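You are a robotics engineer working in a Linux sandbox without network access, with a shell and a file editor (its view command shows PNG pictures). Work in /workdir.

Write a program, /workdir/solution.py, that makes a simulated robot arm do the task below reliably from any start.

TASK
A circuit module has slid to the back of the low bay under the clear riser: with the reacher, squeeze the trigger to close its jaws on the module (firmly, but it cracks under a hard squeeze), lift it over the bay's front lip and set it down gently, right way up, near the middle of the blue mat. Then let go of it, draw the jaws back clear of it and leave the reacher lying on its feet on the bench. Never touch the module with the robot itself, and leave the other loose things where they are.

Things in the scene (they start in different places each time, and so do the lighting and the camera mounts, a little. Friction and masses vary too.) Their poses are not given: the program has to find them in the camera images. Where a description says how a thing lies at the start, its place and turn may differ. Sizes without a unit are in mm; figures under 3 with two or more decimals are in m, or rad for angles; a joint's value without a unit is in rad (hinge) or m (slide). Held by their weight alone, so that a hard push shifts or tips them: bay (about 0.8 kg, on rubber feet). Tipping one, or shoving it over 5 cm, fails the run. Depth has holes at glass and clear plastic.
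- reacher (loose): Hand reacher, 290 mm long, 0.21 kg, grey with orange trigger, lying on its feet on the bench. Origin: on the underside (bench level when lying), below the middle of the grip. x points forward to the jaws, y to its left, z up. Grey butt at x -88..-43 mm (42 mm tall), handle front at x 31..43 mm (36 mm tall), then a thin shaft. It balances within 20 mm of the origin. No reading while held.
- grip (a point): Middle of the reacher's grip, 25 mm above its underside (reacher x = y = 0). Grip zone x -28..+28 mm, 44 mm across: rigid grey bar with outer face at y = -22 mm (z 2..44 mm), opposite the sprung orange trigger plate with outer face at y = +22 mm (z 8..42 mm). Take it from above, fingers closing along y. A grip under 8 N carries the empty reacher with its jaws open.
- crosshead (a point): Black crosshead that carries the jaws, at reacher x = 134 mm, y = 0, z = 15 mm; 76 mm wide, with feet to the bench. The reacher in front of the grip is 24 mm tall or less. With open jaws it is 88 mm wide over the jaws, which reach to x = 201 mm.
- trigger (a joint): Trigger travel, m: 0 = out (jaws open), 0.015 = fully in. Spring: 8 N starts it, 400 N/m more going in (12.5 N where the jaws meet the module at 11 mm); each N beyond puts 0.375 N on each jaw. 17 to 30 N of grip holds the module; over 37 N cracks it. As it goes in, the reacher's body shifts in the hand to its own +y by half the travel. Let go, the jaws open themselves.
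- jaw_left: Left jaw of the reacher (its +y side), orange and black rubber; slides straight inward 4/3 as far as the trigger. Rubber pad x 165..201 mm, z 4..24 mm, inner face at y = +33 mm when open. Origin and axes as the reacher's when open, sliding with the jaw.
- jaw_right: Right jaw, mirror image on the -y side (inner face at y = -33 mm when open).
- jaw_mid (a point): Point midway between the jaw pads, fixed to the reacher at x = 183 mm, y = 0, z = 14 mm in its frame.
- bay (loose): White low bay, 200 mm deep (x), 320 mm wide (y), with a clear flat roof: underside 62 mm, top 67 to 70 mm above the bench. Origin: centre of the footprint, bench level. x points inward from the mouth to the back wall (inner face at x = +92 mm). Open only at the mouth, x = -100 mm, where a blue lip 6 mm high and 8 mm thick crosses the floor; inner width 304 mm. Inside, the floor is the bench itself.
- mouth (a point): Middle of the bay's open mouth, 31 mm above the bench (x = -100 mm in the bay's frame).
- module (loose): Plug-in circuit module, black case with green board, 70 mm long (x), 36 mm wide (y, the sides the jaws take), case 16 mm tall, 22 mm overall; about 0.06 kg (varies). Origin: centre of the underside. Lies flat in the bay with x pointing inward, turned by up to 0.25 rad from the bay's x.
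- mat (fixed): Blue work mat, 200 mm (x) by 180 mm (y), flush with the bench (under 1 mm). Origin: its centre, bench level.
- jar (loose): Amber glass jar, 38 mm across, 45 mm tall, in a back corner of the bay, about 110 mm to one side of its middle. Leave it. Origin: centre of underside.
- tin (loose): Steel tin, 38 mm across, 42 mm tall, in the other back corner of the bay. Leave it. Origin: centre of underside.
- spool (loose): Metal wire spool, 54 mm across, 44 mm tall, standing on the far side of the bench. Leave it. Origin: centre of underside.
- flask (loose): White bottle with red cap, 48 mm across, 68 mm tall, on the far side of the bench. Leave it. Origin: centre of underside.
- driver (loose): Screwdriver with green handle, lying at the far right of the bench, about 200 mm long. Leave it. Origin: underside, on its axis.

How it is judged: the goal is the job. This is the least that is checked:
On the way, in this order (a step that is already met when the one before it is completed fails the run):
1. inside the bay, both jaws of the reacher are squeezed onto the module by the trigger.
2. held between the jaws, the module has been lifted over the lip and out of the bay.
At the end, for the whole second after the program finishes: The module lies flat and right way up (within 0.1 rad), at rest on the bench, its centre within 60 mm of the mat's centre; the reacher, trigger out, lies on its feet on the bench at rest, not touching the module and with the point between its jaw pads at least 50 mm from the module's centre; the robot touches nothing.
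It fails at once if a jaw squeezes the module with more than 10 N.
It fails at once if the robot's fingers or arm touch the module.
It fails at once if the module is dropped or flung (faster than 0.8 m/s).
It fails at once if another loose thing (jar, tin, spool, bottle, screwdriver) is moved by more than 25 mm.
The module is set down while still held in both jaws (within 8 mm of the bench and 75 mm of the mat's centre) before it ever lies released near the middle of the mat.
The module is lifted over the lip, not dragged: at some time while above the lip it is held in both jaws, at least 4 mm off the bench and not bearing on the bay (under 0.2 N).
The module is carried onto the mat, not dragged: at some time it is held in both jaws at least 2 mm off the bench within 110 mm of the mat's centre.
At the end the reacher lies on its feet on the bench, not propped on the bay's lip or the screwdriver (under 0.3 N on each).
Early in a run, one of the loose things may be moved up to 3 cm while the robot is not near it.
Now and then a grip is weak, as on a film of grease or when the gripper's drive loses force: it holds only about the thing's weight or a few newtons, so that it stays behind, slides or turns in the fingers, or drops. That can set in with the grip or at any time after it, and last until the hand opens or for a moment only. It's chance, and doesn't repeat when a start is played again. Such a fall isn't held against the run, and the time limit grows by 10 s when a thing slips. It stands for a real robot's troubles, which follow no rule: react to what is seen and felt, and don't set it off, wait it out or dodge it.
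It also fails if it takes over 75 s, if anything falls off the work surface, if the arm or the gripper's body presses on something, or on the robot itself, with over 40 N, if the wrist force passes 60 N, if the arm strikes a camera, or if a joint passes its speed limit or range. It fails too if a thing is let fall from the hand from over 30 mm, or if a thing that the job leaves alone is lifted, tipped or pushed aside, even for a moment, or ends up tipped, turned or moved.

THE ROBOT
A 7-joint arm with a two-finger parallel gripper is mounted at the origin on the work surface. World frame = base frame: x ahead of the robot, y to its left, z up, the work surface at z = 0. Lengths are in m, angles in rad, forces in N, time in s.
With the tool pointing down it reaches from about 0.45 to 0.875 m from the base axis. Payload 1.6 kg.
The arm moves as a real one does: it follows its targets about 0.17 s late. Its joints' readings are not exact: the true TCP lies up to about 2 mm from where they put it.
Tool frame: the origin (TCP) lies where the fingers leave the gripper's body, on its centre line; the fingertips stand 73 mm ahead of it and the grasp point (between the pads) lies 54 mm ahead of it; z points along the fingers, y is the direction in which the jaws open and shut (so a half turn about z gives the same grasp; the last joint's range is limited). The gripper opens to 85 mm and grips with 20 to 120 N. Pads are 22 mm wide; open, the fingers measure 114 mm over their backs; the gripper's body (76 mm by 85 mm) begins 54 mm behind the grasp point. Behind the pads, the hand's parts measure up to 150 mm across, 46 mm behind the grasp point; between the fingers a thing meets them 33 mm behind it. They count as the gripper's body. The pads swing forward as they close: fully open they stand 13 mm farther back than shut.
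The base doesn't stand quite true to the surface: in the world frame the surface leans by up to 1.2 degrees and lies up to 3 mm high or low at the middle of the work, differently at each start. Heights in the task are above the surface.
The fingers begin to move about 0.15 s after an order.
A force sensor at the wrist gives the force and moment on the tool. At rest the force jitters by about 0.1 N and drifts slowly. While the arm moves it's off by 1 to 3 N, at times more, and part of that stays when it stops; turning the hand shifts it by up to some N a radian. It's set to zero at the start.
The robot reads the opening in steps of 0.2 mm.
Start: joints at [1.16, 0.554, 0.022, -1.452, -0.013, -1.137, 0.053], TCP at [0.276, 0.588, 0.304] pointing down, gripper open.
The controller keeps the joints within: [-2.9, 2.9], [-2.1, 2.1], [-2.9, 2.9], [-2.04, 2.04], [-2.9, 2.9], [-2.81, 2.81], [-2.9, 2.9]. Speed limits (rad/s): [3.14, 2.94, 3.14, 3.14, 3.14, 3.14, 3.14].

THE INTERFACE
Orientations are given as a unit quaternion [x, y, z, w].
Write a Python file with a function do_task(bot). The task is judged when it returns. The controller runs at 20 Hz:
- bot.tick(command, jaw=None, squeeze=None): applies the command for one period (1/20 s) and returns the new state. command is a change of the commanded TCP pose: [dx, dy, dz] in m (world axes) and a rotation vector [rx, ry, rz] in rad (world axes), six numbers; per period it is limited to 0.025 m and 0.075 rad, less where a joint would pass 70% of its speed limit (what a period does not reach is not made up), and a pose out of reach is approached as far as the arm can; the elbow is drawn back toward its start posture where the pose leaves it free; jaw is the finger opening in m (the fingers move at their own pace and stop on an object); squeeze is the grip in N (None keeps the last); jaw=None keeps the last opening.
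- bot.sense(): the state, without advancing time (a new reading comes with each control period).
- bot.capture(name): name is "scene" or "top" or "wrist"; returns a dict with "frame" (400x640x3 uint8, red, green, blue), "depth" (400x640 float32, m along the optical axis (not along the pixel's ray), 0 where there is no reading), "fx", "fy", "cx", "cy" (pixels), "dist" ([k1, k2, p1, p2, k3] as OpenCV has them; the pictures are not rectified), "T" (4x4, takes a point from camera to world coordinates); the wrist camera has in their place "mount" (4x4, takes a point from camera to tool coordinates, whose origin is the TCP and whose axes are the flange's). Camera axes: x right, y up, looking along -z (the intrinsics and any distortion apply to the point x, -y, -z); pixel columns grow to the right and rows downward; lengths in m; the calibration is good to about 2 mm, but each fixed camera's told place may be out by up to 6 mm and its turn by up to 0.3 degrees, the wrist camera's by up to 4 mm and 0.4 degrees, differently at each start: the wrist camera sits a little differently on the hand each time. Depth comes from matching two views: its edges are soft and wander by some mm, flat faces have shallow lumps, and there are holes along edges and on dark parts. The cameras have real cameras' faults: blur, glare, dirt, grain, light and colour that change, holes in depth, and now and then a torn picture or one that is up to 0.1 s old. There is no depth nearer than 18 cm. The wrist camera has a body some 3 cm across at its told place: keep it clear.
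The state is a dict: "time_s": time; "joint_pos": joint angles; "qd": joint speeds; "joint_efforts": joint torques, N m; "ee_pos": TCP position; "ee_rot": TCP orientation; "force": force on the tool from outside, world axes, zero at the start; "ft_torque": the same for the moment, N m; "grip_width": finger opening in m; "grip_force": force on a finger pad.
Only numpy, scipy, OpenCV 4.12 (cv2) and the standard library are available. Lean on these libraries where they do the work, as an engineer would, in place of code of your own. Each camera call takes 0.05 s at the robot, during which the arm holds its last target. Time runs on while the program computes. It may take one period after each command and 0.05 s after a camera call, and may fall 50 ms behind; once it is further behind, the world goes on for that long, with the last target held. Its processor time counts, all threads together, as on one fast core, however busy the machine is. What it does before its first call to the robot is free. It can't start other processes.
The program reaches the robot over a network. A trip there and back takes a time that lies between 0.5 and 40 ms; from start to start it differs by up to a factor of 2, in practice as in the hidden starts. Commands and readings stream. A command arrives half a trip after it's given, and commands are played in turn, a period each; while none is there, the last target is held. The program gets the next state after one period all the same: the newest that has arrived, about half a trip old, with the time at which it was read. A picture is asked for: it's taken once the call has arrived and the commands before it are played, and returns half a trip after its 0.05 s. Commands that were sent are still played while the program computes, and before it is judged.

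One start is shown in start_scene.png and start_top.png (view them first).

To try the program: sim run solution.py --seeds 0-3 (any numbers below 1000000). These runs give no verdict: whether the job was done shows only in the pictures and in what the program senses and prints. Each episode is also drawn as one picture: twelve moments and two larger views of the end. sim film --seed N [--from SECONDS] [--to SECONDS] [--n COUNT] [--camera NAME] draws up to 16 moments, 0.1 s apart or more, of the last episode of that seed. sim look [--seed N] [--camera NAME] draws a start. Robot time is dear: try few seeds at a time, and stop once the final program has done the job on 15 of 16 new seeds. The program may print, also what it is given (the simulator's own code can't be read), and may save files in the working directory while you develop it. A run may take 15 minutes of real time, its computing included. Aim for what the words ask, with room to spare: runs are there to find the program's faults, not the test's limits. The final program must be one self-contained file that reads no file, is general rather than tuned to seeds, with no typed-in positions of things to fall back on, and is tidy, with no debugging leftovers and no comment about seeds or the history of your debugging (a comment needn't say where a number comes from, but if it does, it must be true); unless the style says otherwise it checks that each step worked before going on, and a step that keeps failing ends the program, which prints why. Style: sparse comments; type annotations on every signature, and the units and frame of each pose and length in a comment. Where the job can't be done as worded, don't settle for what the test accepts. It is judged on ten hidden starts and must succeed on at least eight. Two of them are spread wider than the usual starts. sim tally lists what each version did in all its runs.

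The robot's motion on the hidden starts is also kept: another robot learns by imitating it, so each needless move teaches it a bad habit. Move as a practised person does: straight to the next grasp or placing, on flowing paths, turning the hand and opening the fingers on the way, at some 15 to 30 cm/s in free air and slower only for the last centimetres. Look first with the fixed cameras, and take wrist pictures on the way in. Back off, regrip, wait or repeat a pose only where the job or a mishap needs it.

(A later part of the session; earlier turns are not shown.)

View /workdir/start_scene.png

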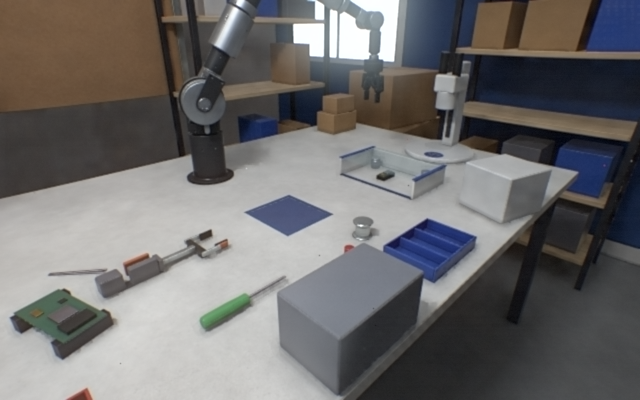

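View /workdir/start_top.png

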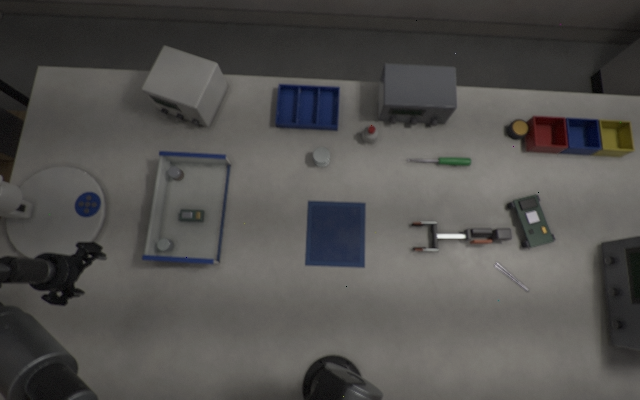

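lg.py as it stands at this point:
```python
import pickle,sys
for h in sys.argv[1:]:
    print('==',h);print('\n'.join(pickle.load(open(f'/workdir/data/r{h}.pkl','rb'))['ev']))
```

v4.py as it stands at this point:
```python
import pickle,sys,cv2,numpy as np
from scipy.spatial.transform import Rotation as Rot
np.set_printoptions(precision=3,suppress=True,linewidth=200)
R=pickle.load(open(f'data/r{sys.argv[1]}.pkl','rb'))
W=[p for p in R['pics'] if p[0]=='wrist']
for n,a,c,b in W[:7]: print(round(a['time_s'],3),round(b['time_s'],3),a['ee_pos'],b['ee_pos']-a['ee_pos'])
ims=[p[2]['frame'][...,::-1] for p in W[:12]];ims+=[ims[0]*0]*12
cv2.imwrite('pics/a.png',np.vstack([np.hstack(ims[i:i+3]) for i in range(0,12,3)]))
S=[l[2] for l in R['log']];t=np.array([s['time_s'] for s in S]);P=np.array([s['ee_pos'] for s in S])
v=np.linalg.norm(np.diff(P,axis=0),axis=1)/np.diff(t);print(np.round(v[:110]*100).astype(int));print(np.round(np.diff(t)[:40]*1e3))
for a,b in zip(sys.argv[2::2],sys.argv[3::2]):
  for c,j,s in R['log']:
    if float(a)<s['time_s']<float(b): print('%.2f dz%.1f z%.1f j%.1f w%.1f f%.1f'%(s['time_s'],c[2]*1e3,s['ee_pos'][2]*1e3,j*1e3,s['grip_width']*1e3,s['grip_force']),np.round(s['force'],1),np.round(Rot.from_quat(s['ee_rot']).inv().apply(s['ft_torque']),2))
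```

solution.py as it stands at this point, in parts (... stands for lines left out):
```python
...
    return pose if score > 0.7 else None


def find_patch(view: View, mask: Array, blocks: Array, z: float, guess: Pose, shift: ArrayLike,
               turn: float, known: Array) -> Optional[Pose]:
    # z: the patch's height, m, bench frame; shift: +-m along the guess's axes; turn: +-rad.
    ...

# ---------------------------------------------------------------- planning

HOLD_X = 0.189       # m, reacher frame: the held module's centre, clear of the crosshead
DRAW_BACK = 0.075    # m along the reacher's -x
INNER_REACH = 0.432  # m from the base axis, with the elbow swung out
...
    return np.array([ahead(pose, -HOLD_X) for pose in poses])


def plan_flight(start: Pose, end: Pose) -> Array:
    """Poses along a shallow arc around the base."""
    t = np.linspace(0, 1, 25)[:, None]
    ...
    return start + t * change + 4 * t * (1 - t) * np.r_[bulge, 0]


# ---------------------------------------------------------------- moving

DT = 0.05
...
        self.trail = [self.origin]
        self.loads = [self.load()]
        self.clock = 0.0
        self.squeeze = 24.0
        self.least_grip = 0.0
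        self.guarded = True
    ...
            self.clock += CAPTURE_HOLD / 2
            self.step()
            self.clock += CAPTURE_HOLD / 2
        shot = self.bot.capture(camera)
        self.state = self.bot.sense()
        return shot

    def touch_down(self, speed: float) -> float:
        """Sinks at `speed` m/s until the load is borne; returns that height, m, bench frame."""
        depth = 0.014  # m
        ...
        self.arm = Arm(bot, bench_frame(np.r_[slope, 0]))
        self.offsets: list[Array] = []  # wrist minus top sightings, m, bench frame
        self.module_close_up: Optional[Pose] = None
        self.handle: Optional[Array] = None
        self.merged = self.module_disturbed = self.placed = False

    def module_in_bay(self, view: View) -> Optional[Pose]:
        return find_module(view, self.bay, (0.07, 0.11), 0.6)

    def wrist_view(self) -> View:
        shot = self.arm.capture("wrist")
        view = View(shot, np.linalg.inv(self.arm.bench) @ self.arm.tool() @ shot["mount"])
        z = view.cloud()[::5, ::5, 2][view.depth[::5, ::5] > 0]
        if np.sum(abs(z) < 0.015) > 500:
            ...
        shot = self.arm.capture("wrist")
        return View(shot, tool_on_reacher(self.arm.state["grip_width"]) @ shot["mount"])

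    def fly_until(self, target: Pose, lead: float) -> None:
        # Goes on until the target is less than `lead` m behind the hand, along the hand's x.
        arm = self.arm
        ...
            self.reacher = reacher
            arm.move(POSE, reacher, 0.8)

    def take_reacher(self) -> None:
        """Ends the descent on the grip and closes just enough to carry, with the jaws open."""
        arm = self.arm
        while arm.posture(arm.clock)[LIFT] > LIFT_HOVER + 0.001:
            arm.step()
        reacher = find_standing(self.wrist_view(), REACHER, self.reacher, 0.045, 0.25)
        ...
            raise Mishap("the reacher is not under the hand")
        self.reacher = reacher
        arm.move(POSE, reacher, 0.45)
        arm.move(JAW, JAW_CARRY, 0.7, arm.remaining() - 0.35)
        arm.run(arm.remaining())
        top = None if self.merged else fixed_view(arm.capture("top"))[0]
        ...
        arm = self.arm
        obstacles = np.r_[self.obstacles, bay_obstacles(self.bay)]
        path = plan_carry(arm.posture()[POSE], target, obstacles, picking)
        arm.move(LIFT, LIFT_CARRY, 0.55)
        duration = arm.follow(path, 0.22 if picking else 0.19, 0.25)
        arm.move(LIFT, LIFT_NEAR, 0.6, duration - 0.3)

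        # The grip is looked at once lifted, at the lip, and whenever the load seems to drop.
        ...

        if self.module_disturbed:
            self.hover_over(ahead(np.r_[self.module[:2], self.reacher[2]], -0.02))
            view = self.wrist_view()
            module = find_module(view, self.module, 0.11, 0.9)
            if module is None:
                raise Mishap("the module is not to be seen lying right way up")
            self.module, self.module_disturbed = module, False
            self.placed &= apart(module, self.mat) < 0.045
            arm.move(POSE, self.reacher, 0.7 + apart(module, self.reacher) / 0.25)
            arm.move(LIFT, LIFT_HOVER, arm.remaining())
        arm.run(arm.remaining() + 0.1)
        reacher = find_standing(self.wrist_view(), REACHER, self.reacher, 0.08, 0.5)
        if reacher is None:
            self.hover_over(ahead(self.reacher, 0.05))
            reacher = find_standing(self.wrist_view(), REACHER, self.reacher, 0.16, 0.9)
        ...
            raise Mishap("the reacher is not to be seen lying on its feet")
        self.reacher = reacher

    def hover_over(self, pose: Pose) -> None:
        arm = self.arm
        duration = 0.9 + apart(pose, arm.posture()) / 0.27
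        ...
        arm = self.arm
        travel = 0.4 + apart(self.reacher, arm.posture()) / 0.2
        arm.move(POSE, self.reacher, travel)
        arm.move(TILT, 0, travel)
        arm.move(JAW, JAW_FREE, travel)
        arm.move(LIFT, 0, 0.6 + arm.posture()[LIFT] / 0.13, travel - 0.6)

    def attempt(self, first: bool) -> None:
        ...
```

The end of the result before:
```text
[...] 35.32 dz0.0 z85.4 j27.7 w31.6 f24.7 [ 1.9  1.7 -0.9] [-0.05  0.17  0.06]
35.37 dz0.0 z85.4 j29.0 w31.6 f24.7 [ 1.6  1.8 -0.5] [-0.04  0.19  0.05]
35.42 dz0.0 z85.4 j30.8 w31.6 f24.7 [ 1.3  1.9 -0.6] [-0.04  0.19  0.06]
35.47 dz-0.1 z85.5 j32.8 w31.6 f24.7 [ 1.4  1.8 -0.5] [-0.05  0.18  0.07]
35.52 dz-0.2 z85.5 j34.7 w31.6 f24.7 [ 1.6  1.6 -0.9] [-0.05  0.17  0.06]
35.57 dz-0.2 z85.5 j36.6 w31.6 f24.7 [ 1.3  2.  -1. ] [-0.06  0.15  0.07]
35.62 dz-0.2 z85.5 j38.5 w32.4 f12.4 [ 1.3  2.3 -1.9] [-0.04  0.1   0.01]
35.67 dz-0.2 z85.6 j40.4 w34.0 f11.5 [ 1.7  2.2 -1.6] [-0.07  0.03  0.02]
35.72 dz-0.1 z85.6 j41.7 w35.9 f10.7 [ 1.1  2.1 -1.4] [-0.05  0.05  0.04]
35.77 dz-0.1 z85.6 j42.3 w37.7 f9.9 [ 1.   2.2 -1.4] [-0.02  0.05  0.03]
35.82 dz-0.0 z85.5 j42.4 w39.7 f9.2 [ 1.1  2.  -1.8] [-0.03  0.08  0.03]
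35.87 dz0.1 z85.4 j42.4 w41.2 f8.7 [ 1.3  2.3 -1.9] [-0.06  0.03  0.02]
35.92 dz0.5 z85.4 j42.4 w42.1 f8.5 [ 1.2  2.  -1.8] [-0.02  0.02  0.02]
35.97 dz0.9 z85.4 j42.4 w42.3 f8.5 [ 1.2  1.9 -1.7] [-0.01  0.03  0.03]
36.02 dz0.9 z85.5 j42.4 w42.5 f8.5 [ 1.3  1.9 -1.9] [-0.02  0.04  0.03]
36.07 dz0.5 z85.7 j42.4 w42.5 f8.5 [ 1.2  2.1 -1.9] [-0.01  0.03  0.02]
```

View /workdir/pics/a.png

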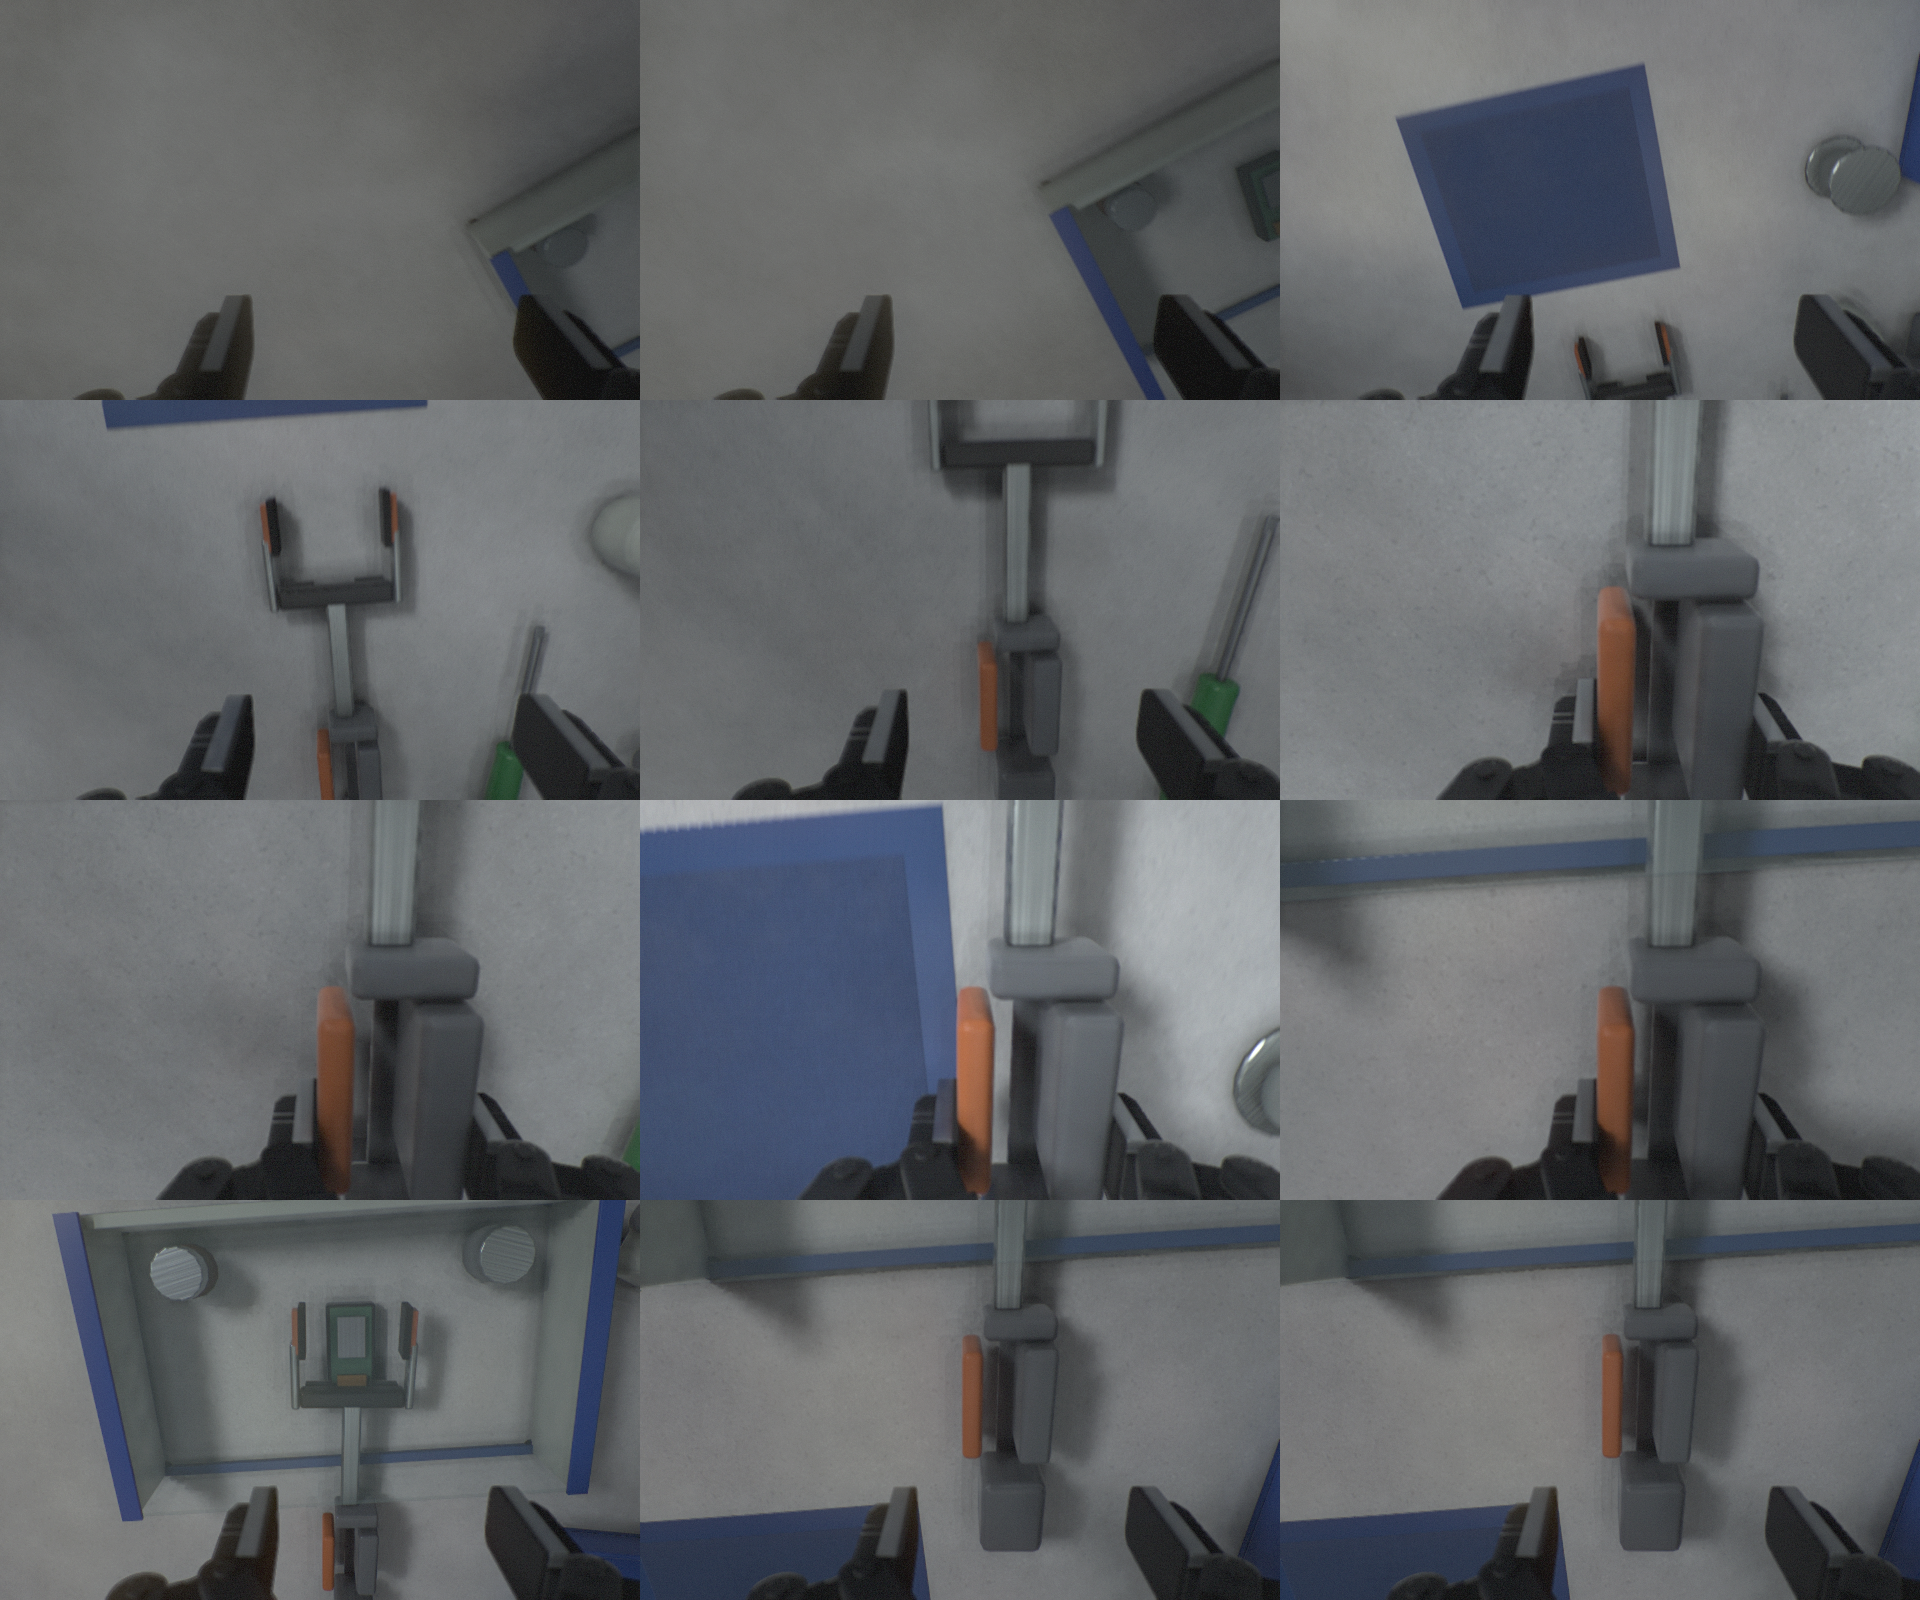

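```bash
cd /workdir; cat > ed.py <<'E'
def edit(*pairs):
    s=open('/workdir/solution.py').read()
    for p in pairs:
        if len(p)==2:
            assert s.count(p[0])==1,(s.count(p[0]),p[0]);s=s.replace(*p)
        else:
            assert s.count(p[0])==1,(s.count(p[0]),p[0]);a=s.index(p[0]);b=s.index(p[1],a);s=s[:a]+p[2]+s[b:]
    open('/workdir/solution.py','w').write(s)
E
python3 - <<'E'
from ed import edit
edit(
("def plan_flight","# ---------------------------------------------------------------- moving",'''def in_sight(hand: Pose, thing: Pose) -> bool:
    x, y = to_local(hand, thing[:2])  # m, in the frame of the hand's Pose
    return -0.05 < x < 0.045 and abs(y) < 0.16


def plan_flight(start: Pose, end: Pose, sight: Pose) -> Array:
    """Poses along the shallowest arc around the base from which the wrist camera sees `sight`."""
    t = np.linspace(0, 1, 40)[:, None]
    middle = (start[:2] + end[:2]) / 2  # m, bench frame
    yaw = start[2] + (1 - (1 - t) ** 2) * wrap(end[2] - start[2])
    for radius in np.arange(0.54, 0.71, 0.02):  # m from the base axis, half way
        bulge = middle * max(radius / np.hypot(*middle) - 1, 0)
        poses = np.c_[(1 - t) * start[:2] + t * end[:2] + 4 * t * (1 - t) * bulge, yaw]
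        if sum(in_sight(pose, sight) for pose in poses) > 1:
            break
    return poses


'''),
("        shot = self.bot.capture(camera)\n","    def touch_down",'''        before, then = self.tool(), self.state["time_s"]
        shot = self.bot.capture(camera)
        self.state = self.bot.sense()
        if "mount" in shot:  # the picture is one period older than the new reading
            share = DT / max(self.state["time_s"] - then, DT)
            shot["T"] = (share * before + (1 - share) * self.tool()) @ shot["mount"]
        return shot

'''),
('self.arm.bench) @ self.arm.tool() @ shot["mount"])','self.arm.bench) @ shot["T"])'),
("    def fly_until","    def take_reacher",'''    def fly_over(self, thing: Pose) -> View:
        arm = self.arm
        while arm.remaining() > 1.7:
            hand = arm.measured()[POSE]
            if in_sight(hand, thing) or to_local(hand, thing[:2])[0] > 0.07:  # m: passed
                break
            arm.step()
        return self.wrist_view()

    def fly_in(self) -> None:
        """Sweeps to the reacher, photographing the module, the mat and the reacher in passing."""
        arm = self.arm
        sight = self.bay if self.module is None else self.module
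        duration = arm.follow(plan_flight(arm.posture()[POSE], self.reacher, sight), 0.27)
        arm.move(TILT, 0, 2.0)
        arm.move(LIFT, 0, 2.2, duration - 1.3)
        arm.move(JAW, JAW_FREE, 1.0, duration - 1.0)

        self.module_close_up = self.module_in_bay(self.fly_over(sight))
        if self.module_close_up is None:
            self.module_close_up = self.module_in_bay(self.wrist_view())
        mat = find_mat(self.fly_over(self.mat), self.mat, 0.04, 0.05)
        if mat is not None:
            self.offsets.append(mat[:2] - self.mat[:2])
        reacher = find_standing(self.fly_over(ahead(self.reacher, 0.1)), REACHER, self.reacher,
                                0.06, 0.35)
        if reacher is not None:
            arm.move(POSE, reacher, 0.7)

'''),
("        while arm.posture(arm.clock)[LIFT] > LIFT_HOVER","        arm.move(JAW, JAW_CARRY, 0.7",'''        while arm.measured()[LIFT] > LIFT_HOVER + 0.012 and arm.remaining() > 0:
            arm.step()
        aim = arm.posture()
        reacher = find_standing(self.wrist_view(), REACHER, aim[POSE], 0.05, 0.25)
        if reacher is None:
            raise Mishap("the reacher is not under the hand")
        self.offsets.append(reacher[:2] - self.reacher[:2])
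        self.reacher = reacher
        if abs(to_local(aim[POSE], reacher[:2])[1]) > 0.008:  # m: line up before going lower
            arm.halt()
            arm.move(LIFT, aim[LIFT], 1.1, 0.1)
            arm.move(TILT, aim[TILT], 0.45)
        arm.move(POSE, reacher, 0.45)
'''),
("        arm.move(LIFT, LIFT_CARRY, 0.55)\n","        arm.move(LIFT, LIFT_CARRY, 0.55)\n        arm.move(TILT, 0, 0.55)\n"),
("        reacher = find_standing(self.wrist_view(), REACHER, self.reacher, 0.08","    def hover_over",'''        view = self.wrist_view()
        reacher = find_standing(view, REACHER, self.reacher, 0.08, 0.5)
        if reacher is None:
            self.hover_over(ahead(self.reacher, 0.03))
            view = self.wrist_view()
            reacher = find_standing(view, REACHER, self.reacher, 0.16, 0.9)
        if reacher is None:
            raise Mishap("the reacher is not to be seen lying on its feet")
        self.reacher, self.propped = reacher, find_propping(view, reacher)

'''),
("        arm.move(TILT, 0, travel)\n","        lift, pitch = self.propped\n        arm.move(TILT, np.array([pitch, 0]), travel)\n"),
("arm.move(LIFT, 0, 0.6 + arm","arm.move(LIFT, lift, 0.6 + arm"),
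("        self.handle: Optional[Array] = None\n","        self.handle: Optional[Array] = None\n        self.propped = (0.0, 0.0)  # the lying reacher's height (m) and pitch (rad), bench frame\n"),
("def find_patch",'''def find_propping(view: View, reacher: Pose) -> tuple[float, float]:
    # Height (m) and pitch (rad), bench frame, of a reacher that may rest on the lip or the module.
    points = view.cloud()[::3, ::3][view.depth[::3, ::3] > 0]
    xy = to_local(reacher, points[:, :2])
    tops = draw(REACHER + [0.005, -0.005, 0.004, -0.004, 0], xy, 1e-5)
    on_top = (tops > 0.02) & (points[:, 2] > tops - 0.004)
    if on_top.sum() < 100:
        return 0.0, 0.0
    slope, height = np.polyfit(xy[on_top, 0], (points[:, 2] - tops)[on_top], 1)
    return (max(height, 0.0), -slope) if abs(slope) > 0.025 else (0.0, 0.0)


def find_patch'''),
("HOLD_X = 0.189 ","HOLD_X = 0.190 "),
("self.squeeze = 24.0","self.squeeze = 23.0"),
)
E
cat > go.sh <<'E'
cd /workdir; cat solution.py harness.py $2 > dev.py; sim run dev.py --seeds $1 | tee out.txt; python3 lg.py $(awk '/^ *log /{print $2}' out.txt) > ev.txt
E
sh go.sh 1,13,5,9; cat ev.txt
```

```text
seed 1: ran (21.15 s, 0.29 s of it while the program computed)
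  peaks (forces smoothed over 0.04 s; joint_speed as a share of its limit): {'wrist_N': 15.34, 'joint_speed': 0.26}
  printed:
    Done: the module is on the mat and the reacher lies clear of it.
    log 81893
seed 13: ran (20.35 s, 0.36 s of it while the program computed)
  peaks (forces smoothed over 0.04 s; joint_speed as a share of its limit): {'wrist_N': 14.89, 'joint_speed': 0.26}
  printed:
    Done: the module is on the mat and the reacher lies clear of it.
    log 15908
seed 5: ran (20.28 s, 0.29 s of it while the program computed)
  peaks (forces smoothed over 0.04 s; joint_speed as a share of its limit): {'wrist_N': 14.68, 'joint_speed': 0.24}
  printed:
    Done: the module is on the mat and the reacher lies clear of it.
    log 88467
seed 9: ran (20.16 s, 0.28 s of it while the program computed)
  peaks (forces smoothed over 0.04 s; joint_speed as a share of its limit): {'wrist_N': 15.27, 'joint_speed': 0.24}
  printed:
    Done: the module is on the mat and the reacher lies clear of it.
    log 19079
seed 1 drawn, picture: /workdir/pics/film_25_1.png
seed 5 drawn, picture: /workdir/pics/film_25_5.png
seed 9 drawn, picture: /workdir/pics/film_25_9.png
seed 13 drawn, picture: /workdir/pics/film_25_13.png
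4 run
== 81893
0.15 search REACHER [ 0.5581 -0.3032  1.7944] 0.91 58ms
0.20 search ROOF [ 0.5711  0.3715 -1.388 ] 0.99 47ms
0.20 search MAT [0.4756 0.0135 0.2069] 0.99 31ms
0.25 search MODULE_GREEN [0.5735 0.37   1.721 ] 0.76 15ms
1.98 search MODULE_GREEN [0.5757 0.3572 1.721 ] 0.79 19ms
3.31 search MAT [ 0.4757 -0.0018  0.2069] 0.99 27ms
4.10 search REACHER [ 0.5819 -0.3265  1.7944] 0.96 41ms
4.88 search REACHER [ 0.5815 -0.3246  1.7944] 0.97 42ms
6.40 trigger_edge 2.75 0ms
6.40 search ROOF [0.5711 0.3715 1.7536] 0.99 39ms
6.46 search MODULE_GREEN [0.5735 0.37   1.721 ] 0.74 15ms
6.46 merge_sightings (array([0.5784, 0.3578, 1.721 ]), [[0.1, -15.3], [23.3, -21.4]]) 63ms
6.46 plan_carry rmin 0.602 dyaw -0.00 end [0.6064 0.1699 1.7188] 19ms
7.15 handle_shift 0.0 3ms
8.78 handle_shift 0.0 5ms
10.02 handle_shift 0.0 3ms
11.02 touch_down -0.9 trim [ 0.6 -0.6  0.  -0.6  0.   0.   0. ] 30ms
12.06 grip_module (0.0316, 23.9) 242ms
12.06 plan_carry rmin 0.557 dyaw 0.13 end [ 0.5305 -0.1814  1.8487] 19ms
12.74 handle_shift 0.0 6ms
13.32 handle_shift 0.0 2ms
15.27 handle_shift 0.0 4ms
15.92 touch_down 2.7 trim [ 0.2 -0.8  0.  -0.9  0.   0.   0. ] 20ms
18.27 touch_down 0.9 trim [ 0.2 -0.8  0.  -0.9  0.   0.   0. ] 26ms
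19.70 search MODULE [0.4794 0.0028 1.7264] 0.94 16ms
19.75 search REACHER [ 0.5533 -0.2529  1.8886] 0.80 23ms
== 15908
0.14 search REACHER [ 0.5287 -0.242   1.7944] 0.93 55ms
0.19 search ROOF [0.4418 0.382  1.4747] 0.99 47ms
0.19 search MAT [ 0.4492  0.0497 -0.2069] 0.99 34ms
0.25 search MODULE_GREEN [0.405  0.3786 1.2135] 0.67 16ms
1.79 search MODULE_GREEN [0.4031 0.3744 1.2135] 0.94 19ms
3.12 search MAT [ 0.4463  0.0452 -0.2069] 0.99 31ms
3.78 search REACHER [ 0.5182 -0.2731  1.7745] 0.95 43ms
4.56 search REACHER [ 0.5174 -0.2733  1.7944] 0.97 39ms
6.05 trigger_edge -2.5 0ms
6.05 search ROOF [0.4418 0.382  1.4747] 0.99 35ms
6.11 search MODULE_GREEN [0.405  0.3786 1.2135] 0.65 15ms
6.11 merge_sightings (array([0.4007, 0.3738, 1.2135]), [[-3.0, -4.5], [-11.4, -31.3]]) 62ms
6.17 plan_carry rmin 0.429 dyaw 0.29 end [0.3872 0.1843 1.4999] 53ms
6.83 handle_shift 0.0 6ms
8.45 handle_shift 0.0 3ms
9.78 handle_shift 0.0 4ms
10.43 touch_down 1.8 trim [ 0.  -1.  -0.7 -0.6  0.   0.   0. ] 21ms
11.44 grip_module (0.0316, 23.7) 273ms
11.44 plan_carry rmin 0.429 dyaw 0.16 end [ 0.4079 -0.1414  1.3747] 29ms
12.12 handle_shift 0.0 4ms
12.73 handle_shift 0.0 4ms
14.56 handle_shift 0.0 6ms
15.16 touch_down 3.0 trim [ 0.  -1.   0.7 -0.6  0.   0.   0. ] 20ms
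17.51 touch_down 1.2 trim [ 0.  -1.   0.7 -0.6  0.   0.   0. ] 24ms
18.93 search MODULE [0.4411 0.0458 1.376 ] 0.94 14ms
18.98 search REACHER [ 0.3901 -0.2103  1.3747] 0.76 23ms
== 88467
0.14 search REACHER [ 0.5377 -0.3726  1.5551] 0.91 59ms
0.19 search ROOF [0.4567 0.2348 1.4843] 0.99 50ms
0.19 search MAT [0.4881 0.0389 0.0414] 0.99 35ms
0.25 search MODULE_GREEN [0.4648 0.2271 1.2558] 0.79 19ms
2.42 search MODULE_GREEN [0.4678 0.2268 1.2558] 0.89 19ms
3.20 search MAT [0.4892 0.0369 0.0414] 0.99 31ms
4.28 search REACHER [ 0.5148 -0.3602  1.5352] 0.97 39ms
5.07 search REACHER [ 0.5127 -0.3621  1.5352] 0.97 39ms
6.58 trigger_edge -1.0 0ms
6.58 search ROOF [0.4567 0.2348 1.4843] 0.99 40ms
6.63 search MODULE_GREEN [0.4648 0.2271 1.2558] 0.77 19ms
6.63 merge_sightings (array([0.4668, 0.2269, 1.2558]), [[1.1, -2.0], [-25.0, 10.4]]) 68ms
6.63 plan_carry rmin 0.431 dyaw 0.11 end [0.4288 0.0407 1.3692] 35ms
7.32 handle_shift 0.0 5ms
8.60 handle_shift 0.0 3ms
9.98 handle_shift 0.0 4ms
10.78 touch_down 1.1 trim [ 0.  -0.6  0.  -0.3  0.   0.   0. ] 24ms
11.81 grip_module (0.0316, 23.7) 247ms
11.81 plan_carry rmin 0.431 dyaw 0.13 end [ 0.4529 -0.148   1.3838] 37ms
12.49 handle_shift 0.0 4ms
13.18 handle_shift 0.0 6ms
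14.26 handle_shift 0.0 6ms
14.91 touch_down 3.0 trim [-0.4 -0.6  0.  -0.6  0.   0.   0. ] 22ms
17.41 touch_down 0.5 trim [-0.4 -0.6  0.  -0.6  0.   0.   0. ] 32ms
18.84 search MODULE [0.4854 0.0407 1.3864] 0.94 15ms
18.89 search REACHER [ 0.4374 -0.2204  1.4237] 0.79 23ms
== 19079
0.14 search REACHER [ 0.5577 -0.2328  1.6349] 0.92 56ms
0.19 search ROOF [ 0.4611  0.3576 -1.4554] 0.99 46ms
0.19 search MAT [ 0.5211  0.0128 -0.1931] 0.98 35ms
0.24 search MODULE_GREEN [0.4246 0.3614 1.9147] 0.66 16ms
1.80 search MODULE_GREEN [0.422  0.3561 1.8821] 0.90 21ms
3.27 search MAT [ 0.5172  0.0085 -0.1655] 0.99 31ms
3.75 search REACHER [ 0.5707 -0.23    1.6548] 0.96 42ms
4.53 search REACHER [ 0.5707 -0.23    1.6548] 0.96 39ms
6.03 trigger_edge -1.5 0ms
6.03 search ROOF [0.4613 0.3556 1.6669] 0.99 39ms
6.09 search MODULE_GREEN [0.4246 0.3611 1.8628] 0.70 16ms
6.09 merge_sightings (array([0.4205, 0.3559, 1.8821]), [[-3.9, -4.3], [13.0, 2.8]]) 65ms
6.09 plan_carry rmin 0.505 dyaw -0.00 end [0.4783 0.1749 1.8799] 15ms
6.78 handle_shift 0.0 3ms
8.01 handle_shift 0.25 3ms
9.28 handle_shift 0.0 4ms
10.08 touch_down 0.7 trim [ 0.  -0.4  0.7 -0.5  0.   0.   0. ] 26ms
11.11 grip_module (0.0316, 23.7) 232ms
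11.11 plan_carry rmin 0.508 dyaw 0.01 end [ 0.5769 -0.1719  1.8916] 18ms
11.78 handle_shift 0.0 6ms
12.41 handle_shift 0.0 6ms
14.29 handle_shift 0.0 3ms
14.94 touch_down 2.8 trim [ 0.  -1.2  0.7 -0.5  0.   0.   0. ] 20ms
17.29 touch_down 1.2 trim [ 0.  -1.2  0.7 -0.5  0.   0.   0. ] 25ms
18.73 search MODULE [0.5113 0.0116 1.893 ] 0.94 15ms
18.77 search REACHER [ 0.5992 -0.2393  1.8916] 0.82 24ms
```

View /workdir/pics/film_25_13.png

```bash
cd /workdir; python3 v4.py 15908 5.3 6.8 10.2 11.9 17.3 18.1 | tail -n +8
```

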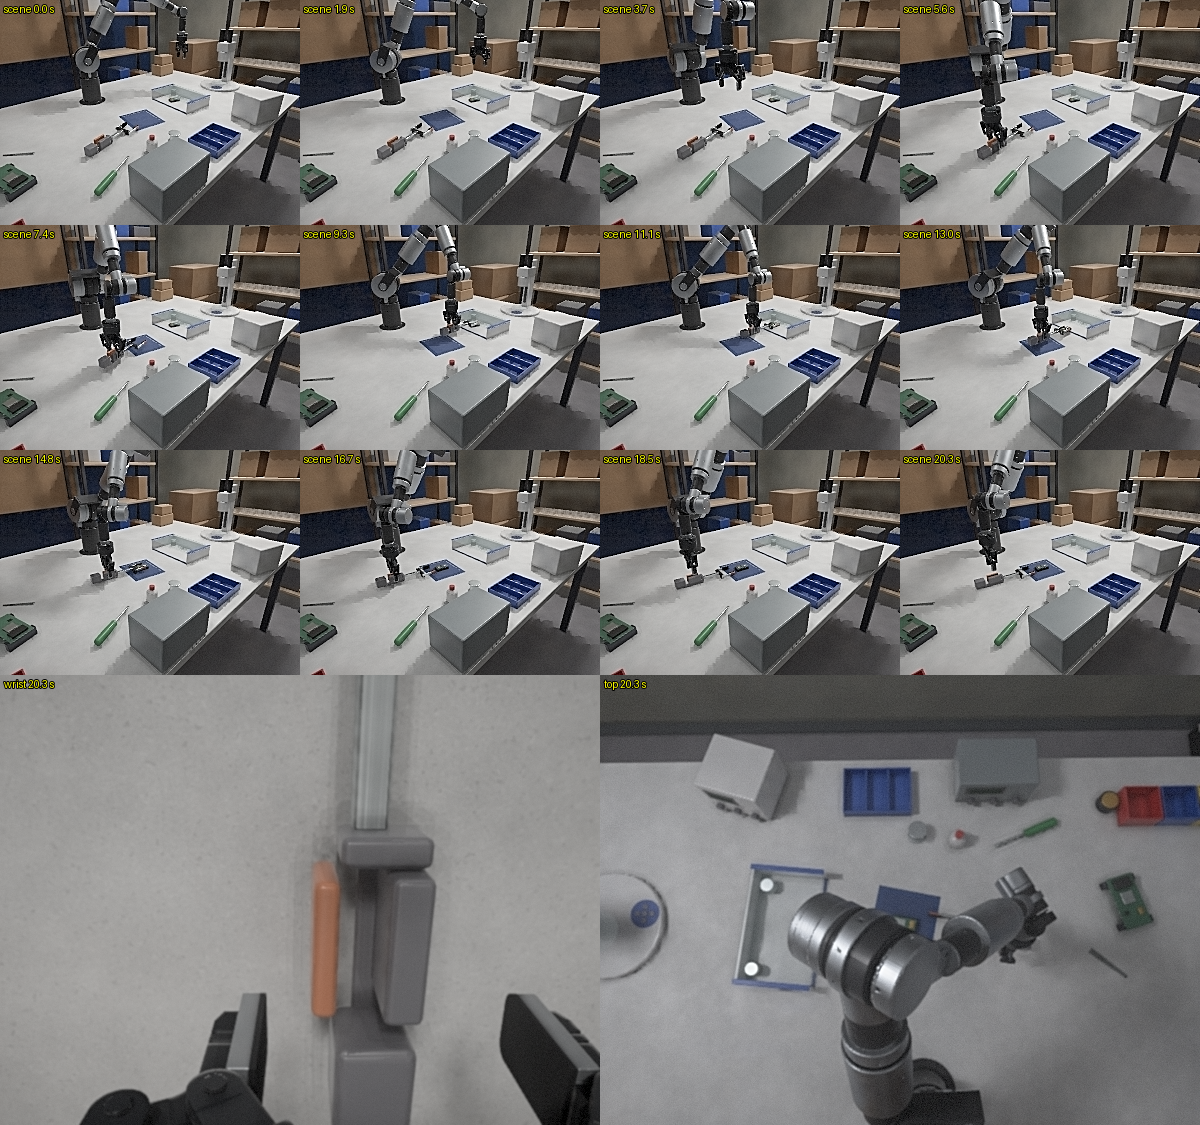

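```text
[ 0  0  0  0  2  3  6  8 11 13 16 18 20 22 23 24 25 26 26 26 26 26 26 26 26 26 26 28 24 24 26 27 27 27 26 26 26 26 26 26 27 27 27 27 27 27 27 27 27 27 27 27 28 23 23 26 27 28 27 27 27 27 28 28 31 27
 27 30 31 31 30 29 28 26 24 22 19 17 16 13 13 14 15 15 15 14 13 11 10  8  6  5  4  2  1  1  0  0  0  0  0  0  0  0  0  0  0  0  0  1]
[ 50.  50.  50.  50.  50.  50.  50.  50.  50.  50.  50.  50.  50.  50.  50.  50.  50.  50.  50.  50.  50.  50.  50.  50.  50.  50.  50. 117.  50.  50.  50.  50.  50.  50.  50.  50.  50.  50.  50.
  50.]
5.31 dz-0.1 z83.1 j58.6 w67.9 f0.0 [ 0.7 -0.8 -0. ] [ 0.01 -0.01 -0.01]
5.36 dz-0.0 z82.0 j54.7 w65.7 f0.0 [ 0.4 -1.3  0.2] [-0.01 -0.01 -0.01]
5.41 dz0.0 z81.4 j50.9 w62.7 f0.0 [ 0.2 -1.1 -0.3] [-0.01 -0.01 -0.01]
5.46 dz0.0 z81.1 j47.6 w59.2 f0.0 [ 0.3 -0.9  0.1] [-0.   -0.01 -0.02]
5.51 dz0.0 z81.0 j45.1 w55.6 f0.0 [ 0.4 -1.   0. ] [-0.01 -0.   -0.02]
5.56 dz0.1 z80.9 j43.5 w51.7 f0.0 [ 0.5 -1.  -0. ] [-0.02  0.   -0.  ]
5.61 dz0.1 z80.9 j42.7 w48.2 f0.0 [-0.  -0.7 -0.1] [-0.    0.01 -0.01]
5.66 dz0.0 z80.8 j42.4 w45.4 f0.0 [ 0.4 -1.6 -0.2] [-0.02 -0.06 -0.01]
5.71 dz0.0 z80.9 j42.4 w43.8 f8.0 [ 1.6 -1.3  7.1] [0.01 0.01 0.06]
5.83 dz0.0 z81.0 j42.4 w42.7 f8.8 [ 0.5  0.9 12.7] [0.02 0.31 0.02]
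5.88 dz0.0 z81.0 j42.4 w42.7 f8.5 [ 0.1  0.6 13.1] [0.09 0.28 0.01]
5.92 dz0.0 z81.0 j42.4 w42.7 f8.4 [-0.2  0.5 13. ] [0.14 0.24 0.02]
5.97 dz0.0 z81.0 j42.4 w42.7 f8.3 [-0.6  0.5 13.3] [0.18 0.28 0.02]
6.22 dz0.1 z80.9 j42.4 w42.5 f8.3 [-0.5  0.7 15.1] [0.18 0.32 0.03]
6.27 dz0.7 z80.9 j42.4 w42.5 f8.3 [-0.4  0.6 14.4] [0.18 0.25 0.05]
6.32 dz1.6 z80.9 j42.4 w42.5 f8.4 [-0.4  0.8 14.8] [0.16 0.29 0.04]
6.37 dz2.7 z81.0 j42.4 w42.5 f8.5 [ 0.2 -0.4  9.6] [0.11 0.08 0.04]
6.42 dz3.5 z81.2 j42.4 w42.5 f8.6 [ 0.5 -1.  -1.3] [-0.01 -0.05 -0.02]
6.47 dz3.8 z81.8 j42.4 w42.5 f8.6 [ 0.6 -1.  -2.5] [-0.    0.02 -0.03]
6.52 dz3.5 z83.5 j42.4 w42.5 f8.5 [ 0.7 -0.9 -3. ] [-0.    0.04 -0.01]
6.57 dz2.7 z86.1 j42.4 w42.5 f8.5 [ 1.2 -1.  -2.8] [-0.01  0.02 -0.01]
6.62 dz1.7 z89.6 j42.4 w42.5 f8.5 [ 0.2 -0.7 -2.6] [ 0.02  0.02 -0.  ]
6.67 dz0.7 z93.3 j42.4 w42.5 f8.5 [ 0.5 -1.2 -2.6] [-0.    0.02  0.01]
6.72 dz0.1 z96.6 j42.4 w42.5 f8.5 [-0.4 -2.  -2.3] [0.06 0.01 0.  ]
6.77 dz0.1 z99.3 j42.4 w42.5 f8.5 [ 0.3 -1.8 -2. ] [-0.   -0.04  0.01]
10.22 dz-0.4 z86.8 j42.4 w42.5 f8.5 [ 0.6  0.1 -2.1] [-0.01  0.02 -0.02]
10.28 dz-0.4 z86.3 j42.4 w42.5 f8.5 [ 0.1 -0.5 -2.1] [ 0.01  0.03 -0.02]
10.32 dz-0.4 z85.8 j42.4 w42.5 f8.5 [ 0.1 -0.6 -2. ] [ 0.    0.02 -0.02]
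10.38 dz-0.4 z85.4 j42.4 w42.5 f8.5 [ 0.1 -0.5 -1.9] [ 0.01  0.03 -0.  ]
10.43 dz-0.4 z85.0 j42.4 w42.5 f8.4 [ 0.2 -0.3  6.2] [ 0.1  -0.02 -0.03]
10.47 dz2.2 z84.8 j42.3 w42.5 f8.7 [ 0.7  0.8 13.6] [0.07 0.21 0.05]
10.53 dz0.8 z84.7 j41.9 w42.5 f8.6 [ 0.2 -1.2 14.3] [ 0.08 -0.09  0.1 ]
10.57 dz0.3 z84.7 j41.1 w42.5 f8.2 [-0.2  1.6 10.9] [0.24 0.38 0.07]
10.62 dz0.1 z84.8 j39.8 w42.5 f8.6 [0.8 0.8 5.9] [0.02 0.24 0.02]
10.68 dz0.1 z84.9 j38.5 w42.1 f8.8 [ 0.6 -0.5  0.1] [-0.03  0.03 -0.02]
10.72 dz0.1 z85.1 j37.3 w41.4 f9.0 [ 0.2 -0.5 -1.9] [ 0.01 -0.02 -0.01]
10.78 dz0.1 z85.5 j36.0 w40.1 f9.5 [ 0.1 -0.5 -2.8] [0.04 0.01 0.01]
10.82 dz0.1 z85.9 j34.7 w38.8 f10.1 [ 0.3 -0.5 -2.2] [ 0.03 -0.   -0.01]
10.88 dz0.1 z86.3 j33.4 w37.5 f10.5 [ 0.3 -0.5 -2.1] [0.04 0.03 0.01]
10.93 dz0.1 z86.7 j32.1 w36.2 f11.0 [ 0.1 -0.3 -1.9] [ 0.02  0.02 -0.01]
10.97 dz0.0 z87.0 j30.8 w35.1 f11.5 [ 0.2 -0.3 -2.3] [ 0.01  0.04 -0.01]
11.03 dz0.0 z87.4 j29.6 w33.9 f12.0 [ 0.2 -0.2 -2.3] [-0.01  0.01  0.01]
11.07 dz0.0 z87.6 j28.3 w32.6 f12.7 [ 0.2 -0.2 -2.1] [-0.04  0.03  0.01]
11.12 dz0.0 z87.8 j27.5 w31.6 f23.6 [ 0.4 -0.6 -2.1] [-0.01 -0.01 -0.04]
11.18 dz0.0 z87.8 j27.1 w31.6 f23.7 [ 0.4 -0.2 -2. ] [ 0.02  0.04 -0.03]
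11.22 dz0.0 z87.8 j27.0 w31.6 f23.7 [ 0.3 -0.3 -1.8] [ 0.    0.05 -0.01]
11.28 dz0.0 z87.7 j27.0 w31.6 f23.7 [ 0.3 -0.3 -1.8] [ 0.01  0.06 -0.02]
11.32 dz0.0 z87.7 j27.0 w31.6 f23.7 [ 0.2 -0.1 -1.9] [ 0.01  0.07 -0.01]
11.38 dz0.0 z87.7 j27.0 w31.6 f23.7 [ 0.2 -0.3 -2. ] [ 0.01  0.07 -0.01]
11.49 dz0.1 z87.7 j27.0 w31.6 f23.7 [ 0.1 -0.3 -1.8] [ 0.02  0.06 -0.02]
11.54 dz0.6 z87.7 j27.0 w31.6 f23.7 [ 0.2 -0.4 -2.2] [ 0.01  0.07 -0.01]
11.59 dz1.4 z87.7 j27.0 w31.6 f23.7 [-0.  -0.2 -2. ] [ 0.01  0.08 -0.01]
11.64 dz2.3 z87.8 j27.0 w31.6 f23.7 [ 0.1 -0.1 -2.3] [ 0.01  0.06 -0.  ]
11.69 dz3.0 z88.1 j27.0 w31.6 f23.6 [ 0.  -0.5 -2.6] [-0.    0.03 -0.02]
11.74 dz3.2 z89.1 j27.0 w31.6 f23.7 [ 0.1 -0.5 -3.2] [-0.02 -0.11 -0.02]
11.79 dz3.0 z90.9 j27.0 w31.6 f23.6 [ 0.3 -0.6 -2.8] [-0.02 -0.1  -0.01]
11.84 dz2.3 z93.4 j27.0 w31.6 f23.7 [ 0.3 -0.5 -3. ] [-0.01 -0.08 -0.01]
11.89 dz1.4 z96.4 j27.0 w31.6 f23.7 [ 0.7 -0.8 -3.1] [-0.01 -0.07 -0.02]
17.31 dz-0.4 z84.0 j42.4 w42.5 f8.6 [ 0.5 -0.1 -2.2] [ 0.01  0.03 -0.  ]
17.36 dz-0.4 z83.6 j42.4 w42.5 f8.6 [ 0.4 -0.1 -2.1] [ 0.    0.01 -0.01]
17.41 dz-0.4 z83.2 j42.4 w42.5 f8.6 [ 0.3 -0.2 -1.9] [ 0.    0.02 -0.01]
17.46 dz-0.4 z82.7 j42.4 w42.5 f8.6 [ 0.1 -0.2 -2. ] [-0.01  0.03 -0.01]
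17.51 dz-0.4 z82.5 j42.4 w42.5 f8.8 [ 0.9  1.6 11.2] [ 0.02  0.3  -0.05]
17.56 dz2.0 z82.4 j42.6 w42.5 f8.5 [ 0.6  2.  13.8] [ 0.13  0.41 -0.02]
17.61 dz-0.1 z82.3 j43.7 w42.5 f8.2 [-0.   2.3 12.9] [0.24 0.43 0.01]
17.66 dz-0.0 z82.3 j46.5 w42.5 f8.2 [ 0.1  2.5 12.9] [0.24 0.4  0.01]
17.71 dz0.0 z82.3 j50.9 w42.7 f7.8 [-0.5  2.  11.9] [0.37 0.34 0.02]
17.76 dz0.0 z82.2 j56.2 w43.6 f7.6 [-0.7 -0.2  4.7] [ 0.24 -0.01  0.05]
17.81 dz0.0 z82.2 j61.5 w46.0 f0.0 [ 0.1 -0.4  0. ] [-0.   -0.   -0.01]
17.86 dz0.0 z82.1 j65.9 w49.7 f0.0 [ 0.1 -0.4  0.4] [-0.   -0.   -0.01]
17.91 dz0.1 z82.1 j68.7 w54.3 f0.0 [-0.  -0.2  0.5] [-0.03  0.01 -0.01]
17.96 dz0.8 z82.0 j69.8 w59.6 f0.0 [ 0.1 -0.4  0.6] [-0.   -0.01 -0.01]
18.01 dz2.0 z82.0 j70.0 w64.8 f0.0 [ 0.1 -0.3  0.5] [-0.01  0.   -0.01]
18.06 dz3.5 z82.2 j70.0 w68.3 f0.0 [ 0.4 -0.4  0.5] [-0.   -0.02  0.  ]
```

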